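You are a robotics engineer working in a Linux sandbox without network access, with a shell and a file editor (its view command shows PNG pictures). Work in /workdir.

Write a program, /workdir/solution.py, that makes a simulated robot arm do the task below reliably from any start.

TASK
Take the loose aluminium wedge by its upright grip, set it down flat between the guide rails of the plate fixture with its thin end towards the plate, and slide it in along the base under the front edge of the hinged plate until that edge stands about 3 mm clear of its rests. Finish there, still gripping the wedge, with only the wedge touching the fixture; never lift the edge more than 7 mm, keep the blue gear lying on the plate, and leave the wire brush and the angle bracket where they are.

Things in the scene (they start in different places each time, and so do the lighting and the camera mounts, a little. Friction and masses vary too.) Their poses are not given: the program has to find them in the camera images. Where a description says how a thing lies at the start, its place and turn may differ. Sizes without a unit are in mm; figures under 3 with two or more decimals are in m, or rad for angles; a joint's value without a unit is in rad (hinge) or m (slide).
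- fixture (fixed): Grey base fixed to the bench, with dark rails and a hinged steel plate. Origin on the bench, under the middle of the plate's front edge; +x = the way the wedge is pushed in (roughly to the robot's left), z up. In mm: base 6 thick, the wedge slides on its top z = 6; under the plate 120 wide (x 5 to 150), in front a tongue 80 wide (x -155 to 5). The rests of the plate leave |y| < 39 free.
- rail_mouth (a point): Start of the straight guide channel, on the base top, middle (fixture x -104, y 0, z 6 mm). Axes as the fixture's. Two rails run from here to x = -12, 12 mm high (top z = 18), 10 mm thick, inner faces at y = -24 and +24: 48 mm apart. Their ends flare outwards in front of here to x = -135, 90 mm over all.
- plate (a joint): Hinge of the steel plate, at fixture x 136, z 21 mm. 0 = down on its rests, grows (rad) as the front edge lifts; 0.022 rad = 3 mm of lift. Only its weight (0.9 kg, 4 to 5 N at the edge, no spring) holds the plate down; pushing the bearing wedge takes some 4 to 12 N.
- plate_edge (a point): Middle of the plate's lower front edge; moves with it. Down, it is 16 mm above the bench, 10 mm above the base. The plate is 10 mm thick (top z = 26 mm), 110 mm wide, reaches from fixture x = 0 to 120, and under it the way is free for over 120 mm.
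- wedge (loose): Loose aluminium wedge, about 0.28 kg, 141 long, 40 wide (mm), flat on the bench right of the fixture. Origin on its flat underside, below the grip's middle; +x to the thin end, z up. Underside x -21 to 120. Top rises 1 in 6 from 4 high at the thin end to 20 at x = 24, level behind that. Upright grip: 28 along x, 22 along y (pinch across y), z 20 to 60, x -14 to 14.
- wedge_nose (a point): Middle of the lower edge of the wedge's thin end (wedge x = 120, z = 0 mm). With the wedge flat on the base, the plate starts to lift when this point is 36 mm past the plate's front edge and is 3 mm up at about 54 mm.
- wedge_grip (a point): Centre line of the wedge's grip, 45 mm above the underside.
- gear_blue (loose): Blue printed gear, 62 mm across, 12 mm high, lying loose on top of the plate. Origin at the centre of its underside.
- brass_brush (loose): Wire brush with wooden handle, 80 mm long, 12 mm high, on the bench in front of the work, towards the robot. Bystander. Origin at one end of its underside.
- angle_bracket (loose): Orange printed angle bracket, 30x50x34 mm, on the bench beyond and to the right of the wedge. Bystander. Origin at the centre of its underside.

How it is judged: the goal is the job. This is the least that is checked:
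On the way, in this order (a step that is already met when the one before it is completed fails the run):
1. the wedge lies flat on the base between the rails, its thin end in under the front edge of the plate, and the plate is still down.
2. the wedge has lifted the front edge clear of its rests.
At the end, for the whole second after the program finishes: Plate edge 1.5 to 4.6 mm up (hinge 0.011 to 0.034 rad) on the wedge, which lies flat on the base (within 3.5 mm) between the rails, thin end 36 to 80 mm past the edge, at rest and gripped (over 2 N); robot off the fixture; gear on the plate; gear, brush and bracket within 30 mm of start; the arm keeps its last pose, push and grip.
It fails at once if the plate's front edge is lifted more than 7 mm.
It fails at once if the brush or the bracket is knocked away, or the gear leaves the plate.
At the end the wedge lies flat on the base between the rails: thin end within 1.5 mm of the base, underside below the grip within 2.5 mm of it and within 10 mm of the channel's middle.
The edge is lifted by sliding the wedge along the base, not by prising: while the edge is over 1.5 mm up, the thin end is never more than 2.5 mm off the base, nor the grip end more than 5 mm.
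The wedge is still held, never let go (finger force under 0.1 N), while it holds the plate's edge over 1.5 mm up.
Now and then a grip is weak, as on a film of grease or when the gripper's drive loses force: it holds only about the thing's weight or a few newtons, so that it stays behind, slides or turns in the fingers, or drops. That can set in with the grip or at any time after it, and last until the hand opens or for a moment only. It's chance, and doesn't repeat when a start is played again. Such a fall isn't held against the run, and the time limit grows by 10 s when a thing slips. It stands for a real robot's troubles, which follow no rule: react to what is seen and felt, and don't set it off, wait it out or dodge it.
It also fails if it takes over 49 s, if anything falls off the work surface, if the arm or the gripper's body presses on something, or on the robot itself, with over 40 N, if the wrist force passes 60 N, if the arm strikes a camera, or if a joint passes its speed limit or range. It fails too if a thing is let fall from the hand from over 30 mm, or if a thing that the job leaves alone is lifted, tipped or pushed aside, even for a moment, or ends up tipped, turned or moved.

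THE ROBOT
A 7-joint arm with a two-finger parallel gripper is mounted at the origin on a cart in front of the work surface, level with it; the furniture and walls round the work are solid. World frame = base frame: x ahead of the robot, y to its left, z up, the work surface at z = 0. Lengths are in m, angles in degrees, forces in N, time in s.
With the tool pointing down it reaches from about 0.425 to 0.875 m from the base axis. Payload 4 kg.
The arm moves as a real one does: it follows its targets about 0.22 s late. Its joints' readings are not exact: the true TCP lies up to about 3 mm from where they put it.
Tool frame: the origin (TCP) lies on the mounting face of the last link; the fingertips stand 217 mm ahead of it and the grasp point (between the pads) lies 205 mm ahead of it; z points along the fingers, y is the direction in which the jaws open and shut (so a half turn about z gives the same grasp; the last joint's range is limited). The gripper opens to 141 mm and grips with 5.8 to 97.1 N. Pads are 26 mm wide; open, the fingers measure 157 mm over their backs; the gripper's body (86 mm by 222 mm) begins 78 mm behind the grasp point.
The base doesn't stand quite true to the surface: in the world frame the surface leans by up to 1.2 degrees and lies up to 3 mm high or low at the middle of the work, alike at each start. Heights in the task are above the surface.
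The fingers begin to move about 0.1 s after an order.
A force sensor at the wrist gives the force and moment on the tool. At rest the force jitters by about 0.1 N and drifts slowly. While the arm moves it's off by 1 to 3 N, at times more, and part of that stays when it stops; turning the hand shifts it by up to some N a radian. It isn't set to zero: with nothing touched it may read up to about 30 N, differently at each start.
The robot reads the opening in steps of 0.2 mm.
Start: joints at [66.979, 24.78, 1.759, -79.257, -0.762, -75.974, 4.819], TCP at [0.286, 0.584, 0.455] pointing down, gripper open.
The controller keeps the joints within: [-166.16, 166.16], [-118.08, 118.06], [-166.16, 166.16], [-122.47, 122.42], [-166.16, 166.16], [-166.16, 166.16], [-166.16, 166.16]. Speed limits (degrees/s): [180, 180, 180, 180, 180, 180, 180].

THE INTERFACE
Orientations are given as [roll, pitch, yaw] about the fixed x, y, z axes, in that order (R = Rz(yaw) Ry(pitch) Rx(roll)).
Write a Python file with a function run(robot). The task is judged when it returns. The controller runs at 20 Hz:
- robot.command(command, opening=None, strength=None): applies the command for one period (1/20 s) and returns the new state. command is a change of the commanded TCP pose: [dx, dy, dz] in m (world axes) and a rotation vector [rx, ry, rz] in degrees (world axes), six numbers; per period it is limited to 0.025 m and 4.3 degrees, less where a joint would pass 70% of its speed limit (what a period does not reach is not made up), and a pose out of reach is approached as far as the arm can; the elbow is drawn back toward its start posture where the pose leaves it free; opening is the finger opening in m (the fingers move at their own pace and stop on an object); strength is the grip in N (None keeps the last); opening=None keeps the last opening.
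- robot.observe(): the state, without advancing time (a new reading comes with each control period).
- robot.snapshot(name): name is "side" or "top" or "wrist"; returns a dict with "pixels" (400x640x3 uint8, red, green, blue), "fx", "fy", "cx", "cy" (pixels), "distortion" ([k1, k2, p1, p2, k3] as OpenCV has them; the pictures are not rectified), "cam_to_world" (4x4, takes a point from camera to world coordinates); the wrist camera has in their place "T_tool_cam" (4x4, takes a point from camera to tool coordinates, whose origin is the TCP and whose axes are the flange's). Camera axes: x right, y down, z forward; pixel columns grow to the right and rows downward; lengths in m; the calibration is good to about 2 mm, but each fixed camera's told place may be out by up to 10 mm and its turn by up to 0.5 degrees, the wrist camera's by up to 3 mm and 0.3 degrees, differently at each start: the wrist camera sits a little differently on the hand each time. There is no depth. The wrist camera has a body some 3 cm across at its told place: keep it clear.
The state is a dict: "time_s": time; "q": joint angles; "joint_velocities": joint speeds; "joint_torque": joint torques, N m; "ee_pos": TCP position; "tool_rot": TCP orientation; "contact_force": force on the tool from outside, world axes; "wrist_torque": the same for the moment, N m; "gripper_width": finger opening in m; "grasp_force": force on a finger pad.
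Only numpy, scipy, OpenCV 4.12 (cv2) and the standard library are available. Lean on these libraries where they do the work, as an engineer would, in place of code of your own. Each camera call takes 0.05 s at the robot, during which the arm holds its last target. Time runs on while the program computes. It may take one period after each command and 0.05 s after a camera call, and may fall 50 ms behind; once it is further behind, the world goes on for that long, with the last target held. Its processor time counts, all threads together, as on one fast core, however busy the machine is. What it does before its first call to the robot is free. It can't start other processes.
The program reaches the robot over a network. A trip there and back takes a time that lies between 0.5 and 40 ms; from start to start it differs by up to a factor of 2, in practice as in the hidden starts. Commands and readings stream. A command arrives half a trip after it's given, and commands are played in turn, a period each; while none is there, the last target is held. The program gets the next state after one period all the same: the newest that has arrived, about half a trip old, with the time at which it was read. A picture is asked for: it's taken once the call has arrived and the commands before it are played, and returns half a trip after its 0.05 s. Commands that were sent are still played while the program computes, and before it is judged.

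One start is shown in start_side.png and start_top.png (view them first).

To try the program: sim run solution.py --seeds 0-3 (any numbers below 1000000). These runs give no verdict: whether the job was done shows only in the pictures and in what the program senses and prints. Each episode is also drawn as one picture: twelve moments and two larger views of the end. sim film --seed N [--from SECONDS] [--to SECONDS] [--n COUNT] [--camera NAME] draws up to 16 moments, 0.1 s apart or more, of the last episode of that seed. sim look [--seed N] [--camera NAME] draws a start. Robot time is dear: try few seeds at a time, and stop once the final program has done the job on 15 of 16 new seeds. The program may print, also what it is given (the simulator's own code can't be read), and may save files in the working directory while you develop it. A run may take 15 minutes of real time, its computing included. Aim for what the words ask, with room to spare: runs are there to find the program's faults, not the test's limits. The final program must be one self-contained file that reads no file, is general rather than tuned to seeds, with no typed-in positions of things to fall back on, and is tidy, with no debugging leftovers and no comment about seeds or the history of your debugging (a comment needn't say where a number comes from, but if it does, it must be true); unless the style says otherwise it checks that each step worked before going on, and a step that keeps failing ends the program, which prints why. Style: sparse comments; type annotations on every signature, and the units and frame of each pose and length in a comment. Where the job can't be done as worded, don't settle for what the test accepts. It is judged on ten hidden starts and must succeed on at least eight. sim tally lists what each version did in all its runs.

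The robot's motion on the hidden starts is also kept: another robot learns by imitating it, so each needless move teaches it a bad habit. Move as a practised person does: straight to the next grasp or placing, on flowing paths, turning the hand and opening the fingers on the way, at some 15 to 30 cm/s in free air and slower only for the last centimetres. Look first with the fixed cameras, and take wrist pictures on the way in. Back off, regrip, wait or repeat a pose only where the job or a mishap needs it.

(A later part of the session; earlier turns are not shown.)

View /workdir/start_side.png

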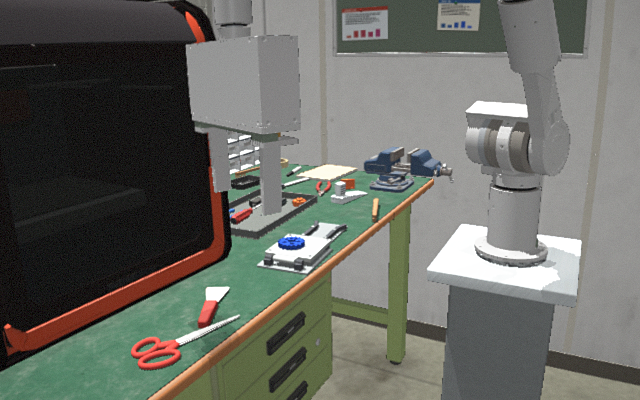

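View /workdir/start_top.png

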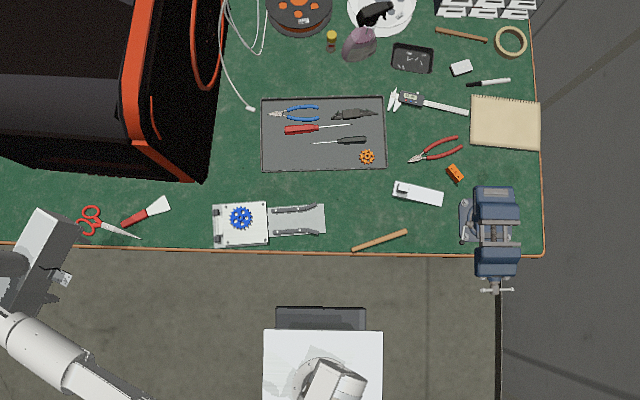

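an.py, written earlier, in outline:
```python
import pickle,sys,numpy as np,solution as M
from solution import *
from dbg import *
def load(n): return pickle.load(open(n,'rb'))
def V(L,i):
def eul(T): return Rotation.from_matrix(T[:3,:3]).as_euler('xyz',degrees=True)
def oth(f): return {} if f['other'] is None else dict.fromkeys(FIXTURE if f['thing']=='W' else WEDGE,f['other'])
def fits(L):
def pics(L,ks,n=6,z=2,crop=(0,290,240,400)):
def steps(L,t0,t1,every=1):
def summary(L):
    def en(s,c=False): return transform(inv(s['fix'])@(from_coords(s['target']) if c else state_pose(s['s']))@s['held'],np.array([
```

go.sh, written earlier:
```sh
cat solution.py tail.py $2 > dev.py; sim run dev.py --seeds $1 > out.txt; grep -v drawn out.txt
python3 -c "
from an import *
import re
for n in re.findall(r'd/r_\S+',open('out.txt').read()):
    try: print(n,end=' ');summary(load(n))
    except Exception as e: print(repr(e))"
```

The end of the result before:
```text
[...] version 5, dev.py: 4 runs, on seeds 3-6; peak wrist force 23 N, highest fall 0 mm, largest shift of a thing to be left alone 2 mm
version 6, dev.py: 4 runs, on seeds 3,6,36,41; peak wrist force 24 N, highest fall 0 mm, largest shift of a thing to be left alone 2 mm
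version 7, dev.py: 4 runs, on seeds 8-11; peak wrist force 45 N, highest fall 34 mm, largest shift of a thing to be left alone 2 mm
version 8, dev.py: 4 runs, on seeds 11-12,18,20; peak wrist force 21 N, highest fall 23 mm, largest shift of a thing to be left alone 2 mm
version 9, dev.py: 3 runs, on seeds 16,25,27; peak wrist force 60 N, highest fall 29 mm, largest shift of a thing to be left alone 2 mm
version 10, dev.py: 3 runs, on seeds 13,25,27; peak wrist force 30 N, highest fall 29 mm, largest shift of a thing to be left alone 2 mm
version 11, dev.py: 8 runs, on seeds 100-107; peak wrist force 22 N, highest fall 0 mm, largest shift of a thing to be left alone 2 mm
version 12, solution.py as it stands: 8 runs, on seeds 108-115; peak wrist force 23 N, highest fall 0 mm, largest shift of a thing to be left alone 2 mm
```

```bash
cd /workdir && cp solution.py solution_v12.bak && bash go.sh 113 && python3 -c "
from an import *
import re
n=re.findall(r'd/r_\S+',open('out.txt').read())[0];print(n)
fits(load(n))"; cat dbg.py
```

```bash
cd /workdir && sed -n 339,676p solution.py
```

```text
seed 113: ran (20.36 s, 0.68 s of it while the program computed)
  peaks (forces smoothed over 0.04 s; joint_speed as a share of its limit): {'wrist_N': 14.53, 'joint_speed': 0.38}
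  printed:
    8.6 s: the wedge has moved in the fingers
    Done: the thin end is 54.2 mm past the plate's edge.
    [('reach', 0.12), ('grip', 4.32), ('carry', 4.72), ('let_go', 8.63), ('find_again', 10.73), ('search_from_above', 10.79), ('reach', 12.35), ('grip', 14.44), ('bed_down', 14.85), ('push', 14.85)] end 19.06 backwards False
    d/r_492_-200_36.pkl
1 run
d/r_492_-200_36.pkl IndexError('too many indices for array: array is 1-dimensional, but 3 were indexed')
d/r_492_-200_36.pkl
0 v0 0.06 F find_fixtur [494.60 117.07   4.49] [-0.73 -0.50 91.74] d [ 1.11  1.36 -0.00] [ 0.00  0.00 -0.26] 0.87 0.82 186
1 v0 0.06 W find_wedge  [ 492.15 -200.84    1.58] [ -0.81  -0.36 102.24] d [-0.86  0.23  0.00] [-0.00  0.00  0.24] 0.95 0.67 50
2 v1 0.12 W find_wedge  [ 499.40 -196.47    1.50] [ -0.82  -0.36 102.29] d [ 2.73 -7.97 -0.21] [-0.00 -0.00  0.05] 0.28 0.56 28
3 v0 0.06 W find_wedge  [ 470.34 -103.41    2.19] [  0.82   0.34 -77.01] d [ 0.01 -0.24 -0.00] [0.00 0.00 0.99] 0.98 0.95 49
4 v1 0.12 W find_wedge  [ 477.29 -102.45    3.02] [  0.82   0.34 -76.95] d [0.62 7.05 0.74] [-0.00 -0.00  0.06] 0.65 0.90 19
5 v2 2.53 F see_fixture [483.86 111.43   1.77] [-0.74 -0.46 92.91] d [-5.31  9.10 -2.51] [0.01 0.02 1.17] 0.86 0.71 491
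6 v3 3.15 W see_wedge   [ 459.17 -108.24    3.75] [  0.83   0.34 -75.91] d [  2.18 -11.95   1.74] [0.01 0.01 1.10] 0.86 0.81 164
7 v4 3.51 W see_wedge   [ 458.09 -108.40    3.41] [  0.83   0.35 -76.07] d [-0.10 -1.09 -0.32] [-0.00  0.01 -0.16] 0.86 0.85 129
8 v5 3.87 W see_wedge   [ 458.65 -109.01    3.18] [  0.83   0.36 -76.15] d [ 0.72  0.40 -0.23] [-0.00  0.01 -0.08] 0.85 0.86 155
9 v6 4.72 W grip        [ 457.28 -109.54    2.15] [  0.94   0.38 -75.56] d [ 0.18 -2.08 -1.00] [0.00 0.03 0.33] 0.87 0.75 139
10 v7 5.13 W see_grip    [ 454.53 -109.09    3.79] [  0.60   0.53 -75.58] d [-0.03 -0.00 -0.02] [0.00 0.03 0.00] 0.88 0.73 139
11 v8 5.55 W see_grip    [ 456.51 -108.43   48.08] [  0.83   0.49 -74.93] d [-0.02  0.02 -0.02] [0.00 0.03 0.00] 0.90 0.73 139
12 v9 5.97 W see_grip    [ 461.90 -102.64   53.47] [  0.81   0.29 -60.24] d [-0.03  0.04 -0.03] [0.00 0.04 0.01] 0.90 0.72 139
13 v10 6.38 W see_grip    [472.37 -90.90  54.49] [  0.83  -0.15 -33.46] d [-0.01  0.08 -0.03] [0.00 0.03 0.01] 0.89 0.67 139
14 v11 6.80 W see_grip    [480.42 -77.33  54.46] [ 0.59 -0.53 -4.70] d [ 0.04  0.10 -0.04] [0.00 0.03 0.01] 0.85 0.57 139
15 v11 6.80 W see_grip    [480.16 -77.30  55.68] [ 0.60  0.50 -4.68] d [0.57 0.11 1.18] [0.01 1.05 0.02] 0.85 0.73 140
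16 v12 7.26 W see_grip    [486.95 -61.09  54.46] [ 0.17 -0.75 27.32] d [ 0.06  0.11 -0.03] [0.00 0.02 0.01] 0.85 0.53 139
17 v12 7.26 W see_grip    [486.73 -61.19  55.37] [ 0.17  0.15 27.34] d [0.52 0.13 0.87] [0.01 0.91 0.03] 0.85 0.67 140
18 v13 7.72 W see_grip    [490.62 -43.91  54.46] [-0.32 -0.68 59.70] d [-0.00  0.09 -0.07] [0.00 0.05 0.01] 0.91 0.72 139
19 v14 8.18 W see_grip    [491.33 -28.63  53.81] [-0.69 -0.46 87.61] d [ 0.09  0.15 -0.04] [0.01 0.02 0.01] 0.77 0.52 139
20 v14 8.18 W see_grip    [491.29 -28.79  54.55] [-0.68  0.45 87.62] d [0.62 0.18 0.68] [0.01 0.93 0.03] 0.78 0.67 140
21 v14 8.18 F see_fixture [485.78 116.80   1.97] [-0.73 -0.48 92.62] d [ 5.27 -1.73  0.12] [ 0.01 -0.01 -0.30] 0.89 0.81 332
22 v15 8.63 W see_grip    [491.93 -20.50  34.87] [-0.82 -0.42 93.07] d [ 0.11  0.15 -0.01] [0.00 0.00 0.01] 0.74 0.42 139
23 v15 8.63 W see_grip    [491.48 -14.13  32.67] [-0.82 -6.19 93.20] d [ 2.04  0.28 -2.47] [ 0.02 -5.77  0.05] 0.85 0.63 152
24 v16 10.79 W find_fallen [489.93 -20.46  10.29] [-0.60  0.02 92.94] d [-6.03  1.53  0.87] [ 0.15  0.50 -0.14] 0.74 0.62 177
25 v16 10.79 W find_fallen [486.75  85.12  18.75] [  0.77   0.79 -88.67] d [-1.01  0.13  8.50] [ 0.04  0.29 -1.77] 0.53 0.09 194
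26 v16 10.79 W find_fallen [489.92 -20.18   9.77] [-0.74 -0.47 92.83] d [ 0.34 -0.14  0.57] [ 0.00  0.01 -0.11] 0.74 0.56 176
27 v16 10.79 W find_fallen [489.91 -20.22   9.65] [-0.74 -0.47 92.83] d [ 0.02 -0.08  0.46] [ 0.00  0.01 -0.01] 0.74 0.57 176
28 v16 10.79 W find_fallen [489.33  -8.22  11.17] [-0.43 -4.37 93.25] d [12.37 -0.23 -0.42] [0.34 0.10 0.25] 0.65 0.32 201
29 v16 10.79 W find_fallen [488.93  -8.25  10.43] [ 0.84 -4.83 93.11] d [-0.06  0.45 -0.90] [ 1.26 -0.45 -0.13] 0.66 0.32 200
30 v16 10.79 W find_fallen [489.63  -2.53  17.85] [  0.41 -14.21  92.38] d [18.97 -0.55  0.24] [ 1.04 -3.72 -0.72] 0.59 0.40 198
31 v16 10.79 W find_fallen [489.65  -2.28  18.69] [  0.56 -14.26  92.45] d [ 0.45 -0.05  0.73] [ 0.17 -0.06  0.07] 0.59 0.41 195
32 v16 10.79 W find_fallen [484.32  86.05  12.69] [  0.75   0.47 -86.86] d [-1.08 -1.45  2.61] [-0.00 -0.01  1.81] 0.57 0.17 193
33 v16 10.79 W find_fallen [484.22  86.20  12.26] [  0.75   0.47 -86.66] d [-0.22  0.11  2.18] [-0.00 -0.01  0.20] 0.57 0.17 195
34 v16 10.79 W find_fallen [484.97  72.54  12.21] [  0.46  -4.26 -87.02] d [12.55 -2.59 -0.37] [-0.17 -0.74  1.71] 0.72 0.14 186
35 v16 10.79 W find_fallen [484.35  72.31  11.52] [ -1.43  -4.62 -86.77] d [ 0.14 -0.73 -0.83] [-1.88 -0.36  0.25] 0.74 0.15 184
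36 v16 10.79 W find_fallen [487.57  86.91  13.29] [  0.97  -7.68 -89.09] d [-1.59  1.09  0.45] [ 0.18  1.81 -0.31] 0.44 0.07 204
37 v16 10.79 W find_fallen [487.79  86.76  13.91] [  3.58  -6.08 -89.08] d [0.25 0.24 1.17] [ 2.61  1.60 -0.02] 0.40 0.09 227
38 v17 12.35 W find_fallen [483.57 -18.89  12.36] [-14.12  -4.45  76.15] d [-7.43  9.15 -0.83] [-0.10  0.25  6.63] 0.23 0.25 168
39 v17 12.35 W find_fallen [486.70 -20.13  13.24] [-15.44  -1.65  87.75] d [-6.71  6.99 -0.33] [-0.09  0.23  6.49] 0.33 0.38 153
40 v17 12.35 W find_fallen [490.20 -19.71   9.84] [-0.66 -0.46 93.20] d [-5.43  1.48  0.63] [0.09 0.02 0.00] 0.84 0.85 113
41 v17 12.35 W find_fallen [493.58 -20.24  13.69] [13.56 -1.54 96.55] d [-6.69 -4.85 -0.70] [ 0.06  0.22 -8.62] 0.35 0.38 155
42 v17 12.35 W find_fallen [497.81 -10.06  14.06] [ 10.52  -6.37 115.58] d [ 0.70 -8.27  0.36] [-0.08  0.01 -1.20] 0.19 0.08 171
43 v17 12.35 W find_fallen [484.92 -11.80  13.50] [-12.93  -6.69  67.46] d [-0.06  5.84 -0.17] [ 0.23  0.08 -2.19] 0.18 0.11 176
44 v17 12.35 W find_fallen [485.83 -20.19  13.21] [-15.44  -1.65  87.56] d [-6.84  7.69 -0.16] [-0.45  0.36  6.44] 0.33 0.36 149
45 v17 12.35 W find_fallen [490.19 -19.71   9.84] [-0.65 -0.46 93.20] d [-5.43  1.36  0.63] [0.10 0.02 0.11] 0.84 0.85 113
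46 v17 12.35 W find_fallen [493.67 -20.27  14.21] [14.54 -1.27 96.67] d [-6.75 -5.00 -0.30] [ 0.31  0.18 -8.41] 0.35 0.37 155
47 v17 12.35 W find_fallen [499.13 -18.51  13.10] [ 12.54  -4.46 109.76] d [-7.74 -8.68 -0.37] [-0.11  0.07 -7.01] 0.22 0.29 165
48 v17 12.35 W find_fallen [600.81 162.07   6.34] [  0.88  -0.45 -22.39] d [5.17 0.92 0.09] [0.12 0.02 1.61] 0.05 0.12 191
49 v17 12.35 W find_fallen [599.16 165.54   6.06] [  0.73  -0.57 -13.35] d [ 2.76  1.52 -0.19] [ 0.06  0.01 -1.34] 0.06 0.12 188
50 v17 12.35 W find_fallen [596.43 169.11   5.96] [ 0.49 -1.03  5.60] d [ 0.23  7.73 -0.16] [ 0.04 -0.26  5.61] 0.21 0.20 176
51 v17 12.35 W find_fallen [596.62 163.72   6.12] [ 1.02 -0.85  9.30] d [ 0.50 -1.84 -0.05] [ 0.62 -0.06 -2.70] 0.16 0.19 184
52 v17 12.35 W find_fallen [589.25 171.39   6.16] [ 0.16 -0.93 24.18] d [-3.17  9.59  0.01] [-0.02 -0.06  0.18] 0.07 0.16 147
53 v17 12.35 W find_fallen [683.81 166.14   7.19] [ -0.86   0.39 153.99] d [11.06  1.66 -0.11] [-0.07 -0.03 -2.01] 0.05 0.08 145
54 v17 12.35 W find_fallen [694.90 171.05   6.88] [ -0.90   0.80 177.28] d [ 1.22 -2.42 -0.67] [-0.35  0.10  9.28] 0.15 0.23 189
55 v17 12.35 W find_fallen [695.23 173.43   8.02] [  -0.59    0.67 -179.69] d [-0.26 -9.28  0.52] [-0.07 -0.06  0.32] 0.22 0.27 201
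56 v17 12.35 W find_fallen [694.95 175.34   8.09] [  -0.53    0.79 -173.06] d [ -2.42 -13.46   0.55] [-0.10  0.01 -5.05] 0.08 0.23 204
57 v17 12.35 W find_fallen [688.49 169.01   6.93] [  -0.25    0.84 -160.96] d [ 3.80 -9.55 -0.47] [ 0.01 -0.01 -4.95] 0.03 0.09 207
58 v17 12.35 W find_fallen [490.23 -19.72   9.59] [-0.75 -0.48 93.23] d [ 0.04 -0.10  0.39] [ 0.00 -0.00  0.03] 0.83 0.85 113
59 v17 12.35 W find_fallen [490.21 -19.72   9.60] [-0.75 -0.48 93.21] d [ 0.05 -0.08  0.40] [ 0.00 -0.00 -0.02] 0.83 0.85 112
60 v17 12.35 W find_fallen [490.19 -19.58   9.35] [-0.61 -0.83 93.26] d [ 0.18 -0.10  0.00] [0.14 3.65 0.05] 0.82 0.82 116
61 v17 12.35 W find_fallen [490.10 -19.67   9.53] [-0.42 -0.60 93.18] d [-0.08  0.12  0.27] [ 0.19  0.23 -0.08] 0.83 0.85 114
62 v17 12.35 W find_fallen [489.38  -7.46  15.32] [ -0.67 -11.25  93.10] d [12.92  0.06 -0.14] [ 0.05 -0.77 -0.24] 0.80 0.63 123
63 v17 12.35 W find_fallen [489.34  -6.94  15.12] [ -0.51 -11.76  93.10] d [ 0.47  0.02 -0.49] [ 0.16 -0.51 -0.01] 0.77 0.71 135
64 v17 12.35 W find_fallen [499.12 -18.65  15.11] [ 11.95  -1.85 107.67] d [ 0.39 -1.17 -0.08] [ 0.73  1.75 -2.13] 0.24 0.38 163
65 v17 12.35 W find_fallen [499.18 -18.65  14.68] [ 12.12  -1.90 107.27] d [ 0.50 -0.62 -0.36] [ 1.05  1.74 -0.44] 0.24 0.33 158
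66 v17 12.35 W find_fallen [499.36 -18.74  14.57] [ 11.88  -4.63 107.03] d [-0.23  0.56 -0.12] [ 0.46  2.90 -2.23] 0.23 0.30 162
67 v17 12.35 W find_fallen [499.16 -18.80  13.69] [ 12.38  -3.10 107.06] d [-0.06  0.13 -0.35] [ 0.50  1.50 -0.29] 0.24 0.31 160
68 v17 12.35 W find_fallen [498.17 -19.07  18.73] [ 12.02 -14.28 106.07] d [0.54 2.20 0.08] [ 0.27 -0.75 -1.22] 0.21 0.28 177
69 v17 12.35 W find_fallen [498.28 -19.08  18.94] [ 12.33 -14.32 106.00] d [ 0.01 -0.04  0.22] [ 0.30 -0.06 -0.06] 0.22 0.29 175
70 v17 12.35 W find_fallen [695.27 173.63   7.60] [  -0.52    0.72 -179.68] d [-0.04 -0.19  0.07] [-0.00 -0.00  0.02] 0.22 0.28 202
71 v17 12.35 W find_fallen [695.28 173.63   7.62] [  -0.52    0.72 -179.66] d [-0.02 -0.00  0.09] [-0.00 -0.00  0.01] 0.22 0.27 202
72 v17 12.35 W find_fallen [693.41 173.22   8.68] [  -1.95   -2.04 -178.66] d [ 1.84 -0.18  0.03] [-1.38  1.22  1.01] 0.23 0.27 203
73 v17 12.35 W find_fallen [693.70 174.65   8.57] [  -5.98   -1.48 -178.10] d [-0.33 -1.63  0.06] [-4.01  0.55  0.58] 0.28 0.29 202
74 v17 12.35 W find_fallen [690.25 172.31  10.62] [  -3.07   -5.60 -177.38] d [ 5.16  0.24 -0.05] [-2.18  3.65  2.25] 0.25 0.31 203
75 v17 12.35 W find_fallen [690.90 173.91  10.33] [  -6.15   -4.63 -176.87] d [-0.75 -1.76  0.04] [-3.03  0.94  0.56] 0.28 0.28 202
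76 v18 13.26 W see_wedge   [490.08 -19.89   9.13] [-0.75 -0.48 93.23] d [-0.17  0.14 -0.46] [0.00 0.00 0.02] 0.82 0.86 115
77 v19 13.62 W see_wedge   [490.20 -19.72   9.54] [-0.75 -0.47 93.49] d [ 0.17 -0.13  0.40] [0.00 0.00 0.27] 0.76 0.67 128
78 v20 13.99 W see_wedge   [490.08 -19.74  10.21] [-0.75 -0.47 93.53] d [-0.01  0.11  0.67] [-0.00 -0.00  0.04] 0.74 0.58 156
79 v21 14.85 W grip        [490.07 -19.79  10.66] [-0.80 -0.47 93.86] d [-0.04 -1.94  0.45] [-0.00  0.00 -0.10] 0.80 0.52 143
80 v22 15.11 W see_grip    [489.79 -19.93  10.59] [-0.74 -0.39 93.43] d [-0.01  0.09  0.03] [ 0.00 -0.00  0.01] 0.72 0.53 143
81 v22 15.11 W see_grip    [489.75 -19.39  12.21] [-0.73 -0.48 93.44] d [0.48 0.08 1.65] [ 0.01 -0.09  0.03] 0.78 0.49 145
82 v23 15.47 W see_grip    [490.49 -18.03  10.59] [-0.75 -0.25 92.40] d [-0.03 -0.13 -0.02] [-0.01  0.02 -0.01] 0.59 0.55 143
83 v23 15.47 W see_grip    [490.55 -18.36   9.75] [-0.76 -0.14 92.36] d [-0.28 -0.16 -0.86] [-0.01  0.12 -0.05] 0.58 0.62 142
84 v24 15.82 W see_grip    [491.13  -4.06  10.73] [-0.75 -0.21 92.38] d [-0.00 -0.25  0.00] [-0.01 -0.00 -0.03] 0.73 0.99 124
85 v25 16.19 W see_grip    [491.24  10.71  10.85] [-0.76 -0.17 92.34] d [ 0.00 -0.27  0.01] [-0.01 -0.01 -0.02] 0.87 0.99 110
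86 v26 16.56 W see_grip    [490.84  25.07  10.96] [-0.76 -0.07 92.34] d [-0.00 -0.20  0.00] [-0.01 -0.00 -0.02] 0.94 0.98 96
87 v27 16.93 W see_grip    [489.82  34.88  11.12] [-0.75  0.11 92.03] d [-0.01 -0.22  0.01] [-0.01 -0.01 -0.01] 0.93 0.97 86
88 v28 17.29 W see_grip    [489.39  45.06  11.16] [-0.77  0.15 92.47] d [-0.00 -0.19  0.01] [-0.01 -0.01 -0.01] 0.93 0.97 76
89 v29 17.90 W see_grip    [488.83  50.94  11.18] [-0.77 -0.01 92.69] d [-0.00 -0.17  0.01] [-0.01 -0.01 -0.01] 0.87 0.98 70
import cv2,numpy as np
def draw(M,view,thing,T,others={},crop=None,z=3):
    im=cv2.resize(view.pixels[...,::-1].astype('u1'),None,fx=z,fy=z,interpolation=cv2.INTER_CUBIC)
    e=M.outline(view,thing,others|dict.fromkeys(thing,T))
    for p,c in zip(e.pixels,e.crosswise): cv2.circle(im,tuple(np.round((p+.5)*z-.5).astype(int)),1,(0,0,255) if c else (255,0,255),-1)
    for h in view.hidden: cv2.polylines(im,[cv2.convexHull(((view.project(h)+.5)*z).astype('i4'))],True,(0,255,255))
    if crop: im=im[crop[0]*z:crop[1]*z,crop[2]*z:crop[3]*z]
    return im
def sheet(ims,n,name='v.png'):
    ims=ims+[ims[0]*0]*(-len(ims)%n)
    cv2.imwrite(name,np.vstack([np.hstack(ims[i:i+n]) for i in range(0,len(ims),n)]))
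```

```text
    x, y = np.mgrid[-half:half + 1, -half:half + 1] * CELL
    inner, outer = (footprint(thing, np.eye(4), x, y, margin) for margin in (0, 14 * MM))
    stencil = (inner / inner.sum() - (outer - inner) / (outer - inner).sum()).astype(np.float32)
    found = []
    for yaw in yaws:
        turn = cv2.getRotationMatrix2D((half, half), yaw / DEG, 1)
        match = cv2.filter2D(likeness.astype(np.float32), -1, cv2.warpAffine(stencil, turn, stencil.shape),
                             borderType=cv2.BORDER_CONSTANT)
        _, score, _, (col, row) = cv2.minMaxLoc(match)
        found.append((score, GRID[0][row, col], GRID[1][row, col], yaw))
    _, *place, yaw = max(found)
    return on_bench(*place, yaw)


def on_bench(x: float, y: float, yaw: float) -> Array:
    """World pose of a thing that lies flat on the bench."""
    z = BENCH_POINT[2] + np.cross(BENCH_LEAN, (x, y, 0) - BENCH_POINT)[2]
    return pose((x, y, z), BENCH_LEAN) @ pose(rotvec=(0, 0, yaw))


def from_above(view: View) -> Array:
    return view.sample(view.project(np.stack([*GRID, np.full_like(GRID[0], 15 * MM)], -1)))


def find_fixture(top: View) -> Fit:
    guess = best_place(-greenness(from_above(top)), BASE, np.arange(60, 121, 4) * DEG)
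    return fit(top, FIXTURE, guess, (0, 0, 0), (8, 8, 0.1, 0.1, 0.1, 4), {})


def wedge_guesses(view: View, fixture: Array) -> list[Array]:
    """World poses, end for end, of the bright bar that lies on the bench beside the fixture."""
    rgb = from_above(view)
    low, high = rgb.min(-1), rgb.max(-1)
    metal = np.clip((low / (high + 1) - 0.7) / 0.15, 0, 1) * np.clip((low - 80) / 50, 0, 1)
    metal *= 1 - footprint(BASE, fixture, *GRID, 5 * MM)
    guess = best_place(metal, [BLADE], np.arange(0, 180, 6) * DEG)
    return [guess, guess @ END_FOR_END]


def find_wedge(top: View, side: View, fixture: Array) -> Fit:
    """The top view gives place and line; the side view helps to tell the thin end from the grip."""
    options = []
    for guess in wedge_guesses(top, fixture):
        above = fit(top, WEDGE, guess, WEDGE_MIDDLE, (8, 8, 0.1, 0.1, 0.1, 5), {})
        beside = fit(side, WEDGE, above.pose, WEDGE_MIDDLE, (25, 25, 20, 0.1, 0.1, 1), {})
        options.append((above.score + beside.score, above))
    return max(options, key=lambda option: option[0])[1]


def at_rest(wedge: Array, fixture: Array) -> Array:
    """World pose in which the wedge settles on bench, base and rails, without moving sideways."""
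    flat = on_bench(*wedge[:2, 3], heading(wedge))
    sole = np.array(list(product(np.linspace(-19, 118, 40), np.linspace(-18, 18, 13), [0]))) * MM
    ground = np.zeros(len(sole))
    for part in BASE + RAILS:
        top = part.corners[:, 2].max()
        probe = transform(inv(fixture) @ flat, sole) * (1, 1, 0) + (0, 0, top - MM)
        inside = (probe @ part.planes[:, :3].T + part.planes[:, 3] < 0).all(1)
        ground[inside] = np.maximum(ground[inside], top)
    slope_x, slope_y, height = linprog([*MASS_CENTRE[:2], 1], A_ub=-np.c_[sole[:, :2], np.ones(len(sole))],
                                       b_ub=-ground, bounds=(None, None)).x
    return flat @ pose((0, 0, height), (np.arctan(slope_y), -np.arctan(slope_x), 0))


def find_fallen_wedge(view: View, guesses: list[Array], turns: Sequence[float], fixture: Array) -> Fit:
    """The best fit near the guesses (world poses), each tried with the given turns (degrees)."""
    others = dict.fromkeys(FIXTURE, fixture)
    rough = [fit(view, WEDGE, at_rest(guess @ pose(rotvec=(0, 0, turn * DEG)), fixture), MASS_CENTRE,
                 (25, 25, 3, 1, 1, 7), others) for guess, turn in product(guesses, turns)]
    starts: list[Array] = []
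    for found in sorted(rough, key=lambda f: -f.score):
        if all(np.abs(transform(inv(start) @ found.pose, NOSE) - NOSE).max() > 8 * MM for start in starts):
            starts.append(found.pose)
    resting, propped = [], []
    for start in starts[:3]:
        latest = start
        for _ in range(2):
            rest = at_rest(latest, fixture)
            tilt = 3 if is_askew(rest, fixture) else 0.1
            result = fit(view, WEDGE, rest, MASS_CENTRE, (6, 6, 2, tilt, tilt, 3), others)
            latest = result.pose
        resting.append(result)
        # The thin end may have come to lie on something else.
        for pitch in (-4 * DEG, -10 * DEG):
            raised = at_rest(start, fixture) @ pose(HEEL, (0, pitch, 0)) @ pose(-HEEL)
            result = fit(view, WEDGE, raised, HEEL, (14, 6, 1, 2, 4, 3), others)
            propped.append(fit(view, WEDGE, result.pose, HEEL, (3, 3, 2, 6, 3, 2), others))
    best, best_propped = (max(fits, key=lambda f: f.score) for fits in (resting, propped))
    return best_propped if best_propped.score > best.score + 0.15 else best


def is_askew(wedge: Array, fixture: Array) -> bool:
    """Here and below, `wedge` and `fixture` are world poses."""
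    return bool(np.linalg.norm(wedge[:3, 2] - fixture[:3, 2]) > 1 * DEG)


def lies_on_bench(wedge: Array, fixture: Array) -> bool:
    return not is_askew(wedge, fixture) and wedge[2, 3] < on_bench(*wedge[:2, 3], 0.0)[2, 3] + 8 * MM


def lies_in_channel(wedge: Array, fixture: Array) -> bool:
    ends = transform(inv(fixture) @ wedge, np.array([HEEL, NOSE]))
    return bool(ends[1, 0] > SET_DOWN_NOSE - 10 * MM and np.abs(ends[:, 1]).max() < 9 * MM
                and ends[:, 2].max() < BASE_TOP + FEEL_FROM + 2 * MM)


# ---------------------------------------------------------------- arm

class Failure(Exception):
    """A step that cannot be made to work."""


class Slip(Exception):
    """The wedge is no longer where it was in the fingers."""


class Snag(Exception):
    """The wedge, still well held, did not go in between the rails."""


def state_pose(state: dict[str, Any]) -> Array:
    """Tool pose, world."""
    return pose(state["ee_pos"], Rotation.from_euler("xyz", state["tool_rot"], degrees=True).as_rotvec())


def to_coords(tool: Array, near_yaw: float) -> Array:
    """Hand coordinates of a world pose of the tool."""
    upright = tool @ inv(TOOL_IN_HAND)
    yaw = near_yaw + wrap(heading(upright) - near_yaw)
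    return np.r_[upright[:3, 3], yaw, turn_of(upright @ pose(rotvec=(0, 0, -yaw)))[:2]]


def from_coords(coords: Array) -> Array:
    """World pose of the tool at the given hand coordinates."""
    return pose(coords[:3], (*coords[4:], 0)) @ pose(rotvec=(0, 0, coords[3])) @ TOOL_IN_HAND


def ease(share: float, ramp: float = 0.5) -> float:
    """0 to 1, at an even pace between smooth ramps that each take `ramp` of the time."""
    share = min(max(share, 0.0), 1.0)
    if share > 0.5:
        return 1 - ease(1 - share, ramp)
    rising = min(share, ramp)
    return (rising / 2 - ramp / (2 * np.pi) * np.sin(np.pi * rising / ramp) + share - rising) / (1 - ramp)


class Arm:
    def __init__(self, robot: Any) -> None:
        self.robot = robot
        self.states = [robot.observe()]
        pointing_down = pose(self.tool[:3, 3], (0, 0, heading(self.tool))) @ pose(rotvec=(np.pi, 0, 0))
        self.target = to_coords(pointing_down, 0.0)  # hand coordinates as last ordered
        self.opening: float | None = None
        self.strength = GRIP_FORCE

    @property
    def state(self) -> dict[str, Any]:
        return self.states[-1]

    @property
    def time(self) -> float:
        return self.state["time_s"]

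    @property
    def tool(self) -> Array:
        """Measured tool pose, world."""
        return state_pose(self.state)

    @property
    def coords(self) -> Array:
        return to_coords(self.tool, self.target[3])

    @property
    def lag(self) -> float:
        return float(np.linalg.norm((self.coords - self.target)[:3]))

    def velocity(self, count: int) -> Array:
        """Mean velocity of the grasp point, world, over the last `count` readings."""
        past = self.states[-1 - count]
        return (self.coords - to_coords(state_pose(past), 0.0))[:3] / max(self.time - past["time_s"], PERIOD)

    def wrench(self, count: int, skip: int = 0) -> Array:
        """Mean force and moment about the TCP, world axes, over `count` readings before the last `skip`."""
        readings = self.states[-count - skip:][:count]
        return np.mean([np.r_[s["contact_force"], s["wrist_torque"]] for s in readings], axis=0)

    def step(self, goal: Array | None = None) -> None:
        """One period towards the coordinates `goal`, within what the controller takes in full."""
        change = np.zeros(6) if goal is None else goal - self.target
        change /= max(1.0, np.linalg.norm(change[:3]) / 0.022, np.linalg.norm(change[3:]) / (4.2 * DEG))
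        old, new = from_coords(self.target), from_coords(self.target + change)
        self.target = self.target + change
        command = np.r_[new[:3, 3] - old[:3, 3], turn_of(new @ inv(old)) / DEG]
        self.states.append(self.robot.command(command, opening=self.opening, strength=self.strength))

    def wait_for(self, done: Callable[[], bool], patience: float) -> None:
        deadline = self.time + patience
        while not done() and self.time <= deadline:
            self.step()

    def feel_way(self, goal: Array) -> bool:
        """Creep straight to the coordinates `goal`; back off and return false on meeting something."""
        start, zero = self.target, self.wrench(3)
        way = goal - start
        steps = int(max(np.linalg.norm(way[:3]) / 0.028, np.linalg.norm(way[3:]) / (20 * DEG)) / PERIOD) + 4
        for count in range(1, steps + 4):
            self.step(start + ease(count / steps, 0.15) * way)
            if np.linalg.norm((self.wrench(1) - zero)[:3]) > 7:
                self.step(self.coords + (0, 0, 4 * MM, 0, 0, 0))
                return False
        return True

    def look(self, name: str = "wrist") -> View:
        shot = self.robot.snapshot(name)
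        self.states.append(self.robot.observe())
        recent = self.states[-5:]
        times = [s["time_s"] for s in recent]
        path = np.array([to_coords(state_pose(s), self.target[3]) for s in recent])
        tool = from_coords(np.array([np.interp(self.time - PICTURE_AGE, times, axis) for axis in path.T]))
        pixels = shot["pixels"].astype(np.float32)
        if name != "wrist":
            return View(pixels, shot, shot["cam_to_world"], tool, [])
        hidden = [transform(tool, hull) for hull in hand_outlines(self.state["gripper_width"])]
        return View(pixels, shot, tool @ shot["T_tool_cam"], tool, hidden)


class Arc:
    """One flowing move of the hand: up, across and down, to a goal that may be corrected on the way."""

    def __init__(self, arm: Arm, goal: Array, height: float, fall_time: float, end_inwards: bool = False) -> None:
        """goal: hand coordinates; height: world z from which the grasp point comes down; fall_time: s.

        end_inwards curves the path so that the elbow need not reverse, and stick, as the hand comes down.
        """
        self.arm, self.goal, self.height, self.fall_time = arm, goal, height, fall_time
        self.start, self.aim = arm.target.copy(), goal.copy()
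        climb, way = height - self.start[2], (goal - self.start)[:2]
        turn = np.linalg.norm((goal - self.start)[3:])
        self.cross_time = max(np.linalg.norm(way) / SPEED, turn / TURN_SPEED) + 0.7
        self.rise_time = 0.45 + 4 * climb if climb > 0 else self.cross_time
        self.cross_at = 0.6 * self.rise_time if climb > 0 else 0.0
        self.fall_at = self.cross_at + self.cross_time - 0.45
        radii = np.linalg.norm(np.linspace(self.start[:2], goal[:2], 20), axis=1)
        self.bulge = 1.3 * max(min(INNER_REACH, radii[0], radii[-1]) - radii.min(), 0.0)
        if end_inwards:
            self.bulge = max(self.bulge, (way @ goal[:2] / radii[-1] + 0.15 * np.linalg.norm(way)) / 4)
        self.clock = 0.0

    @property
    def done(self) -> bool:
        return self.clock >= self.fall_at + self.fall_time

    def step(self) -> None:
        self.clock += PERIOD
        self.aim += 0.35 * (self.goal - self.aim)
        across = ease((self.clock - self.cross_at) / self.cross_time, min(0.7 / self.cross_time, 0.5))
        down = ease((self.clock - self.fall_at) / self.fall_time)
        drop = self.height - self.aim[2]
        coords = self.start + across * (self.aim - self.start)
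        coords[:2] *= 1 + 4 * across * (1 - across) * self.bulge / np.linalg.norm(coords[:2])
        coords[:2] += across * (1 - down) * drop * np.tan([self.aim[5], -self.aim[4]])  # along the fingers
        coords[2] = self.start[2] + (self.height - self.start[2]) * ease(self.clock / self.rise_time) - drop * down
        self.arm.step(coords)

    def finish(self) -> None:
        while not self.done:
            self.step()

    def look(self) -> View:
        """Run a little ahead before the picture and catch up after it, so that the arm keeps its pace."""
        self.clock += PERIOD / 2
        self.step()
        self.clock += PERIOD / 2
        return self.arm.look()


# ---------------------------------------------------------------- the job

class Job:
    def __init__(self, robot: Any) -> None:
        self.arm = Arm(robot)
        top, side = self.arm.look("top"), self.arm.look("side")
        fixture = find_fixture(top)
        wedge = find_wedge(top, side, fixture.pose)
        if fixture.lengthwise < 0.4 or wedge.lengthwise < 0.4:
            raise Failure("the top camera does not show both the fixture and the wedge")
        self.fixture = fixture.pose  # world
        self.wedge = wedge.pose  # world, where it was last seen
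        self.held = np.eye(4)  # wedge pose, tool frame
        self.gripped = np.eye(4)  # the same when the fingers closed
        self.zero = np.zeros(6)  # wrench with the wedge hanging free
        self.heights = np.zeros(2)  # ordered for the heel and the thin end, above the base
        self.in_channel = False
        self.facing_heel = self.must_face_heel()

    def work(self) -> None:
        if not self.reach(pass_fixture=True):
            self.search_from_above([self.wedge])
        for _ in range(ATTEMPTS):
            try:
                if self.arm.opening:
                    self.grip()
                if not self.in_channel:
                    self.carry()
                    self.set_down()
                self.bed_down()
                self.push()
                return
            except Snag as mishap:
                print(f"{self.arm.time:.1f} s: {mishap}")
            except Slip as mishap:
                print(f"{self.arm.time:.1f} s: {mishap}")
                if self.in_channel and self.halt_in_place():
                    return
                if not self.in_channel or self.withdraw():
                    self.let_go()
                    self.find_again()
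        raise Failure(f"the wedge was not in place after {ATTEMPTS} attempts")

    # -------- geometry and senses

    def must_face_heel(self) -> bool:
        """The wrist camera faces the thin end, unless the last joint then cannot take the short way round."""
        yaw = heading(self.fixture) - wrap(heading(self.fixture) - heading(self.wedge))
        return abs(yaw - bearing(self.wedge)) > WRIST_RANGE

    def hand_over(self, x: float, z: float) -> Array:
        """Hand coordinates with the grasp point at (x, 0, z) of the lying wedge."""
        hand = self.wedge @ pose((x, 0, z), (0, 0, np.pi * self.facing_heel))
        off_centre = self.gripped[1, 3]  # the camera's sideways error, known after the first grip
        return to_coords(hand @ TOOL_IN_HAND @ pose((0, -off_centre, 0)), bearing(self.wedge))

    def hand_in_channel(self, nose: float) -> Array:
        """Hand coordinates with the thin end at fixture x = nose and both ends at their ordered heights."""
        pitch = (self.heights[0] - self.heights[1]) / WEDGE_LENGTH
        wedge = self.fixture @ pose((nose, 0, BASE_TOP + self.heights[1]), (0, pitch, 0)) @ pose(-NOSE)
        return to_coords(wedge @ inv(self.held), 0.0)
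```

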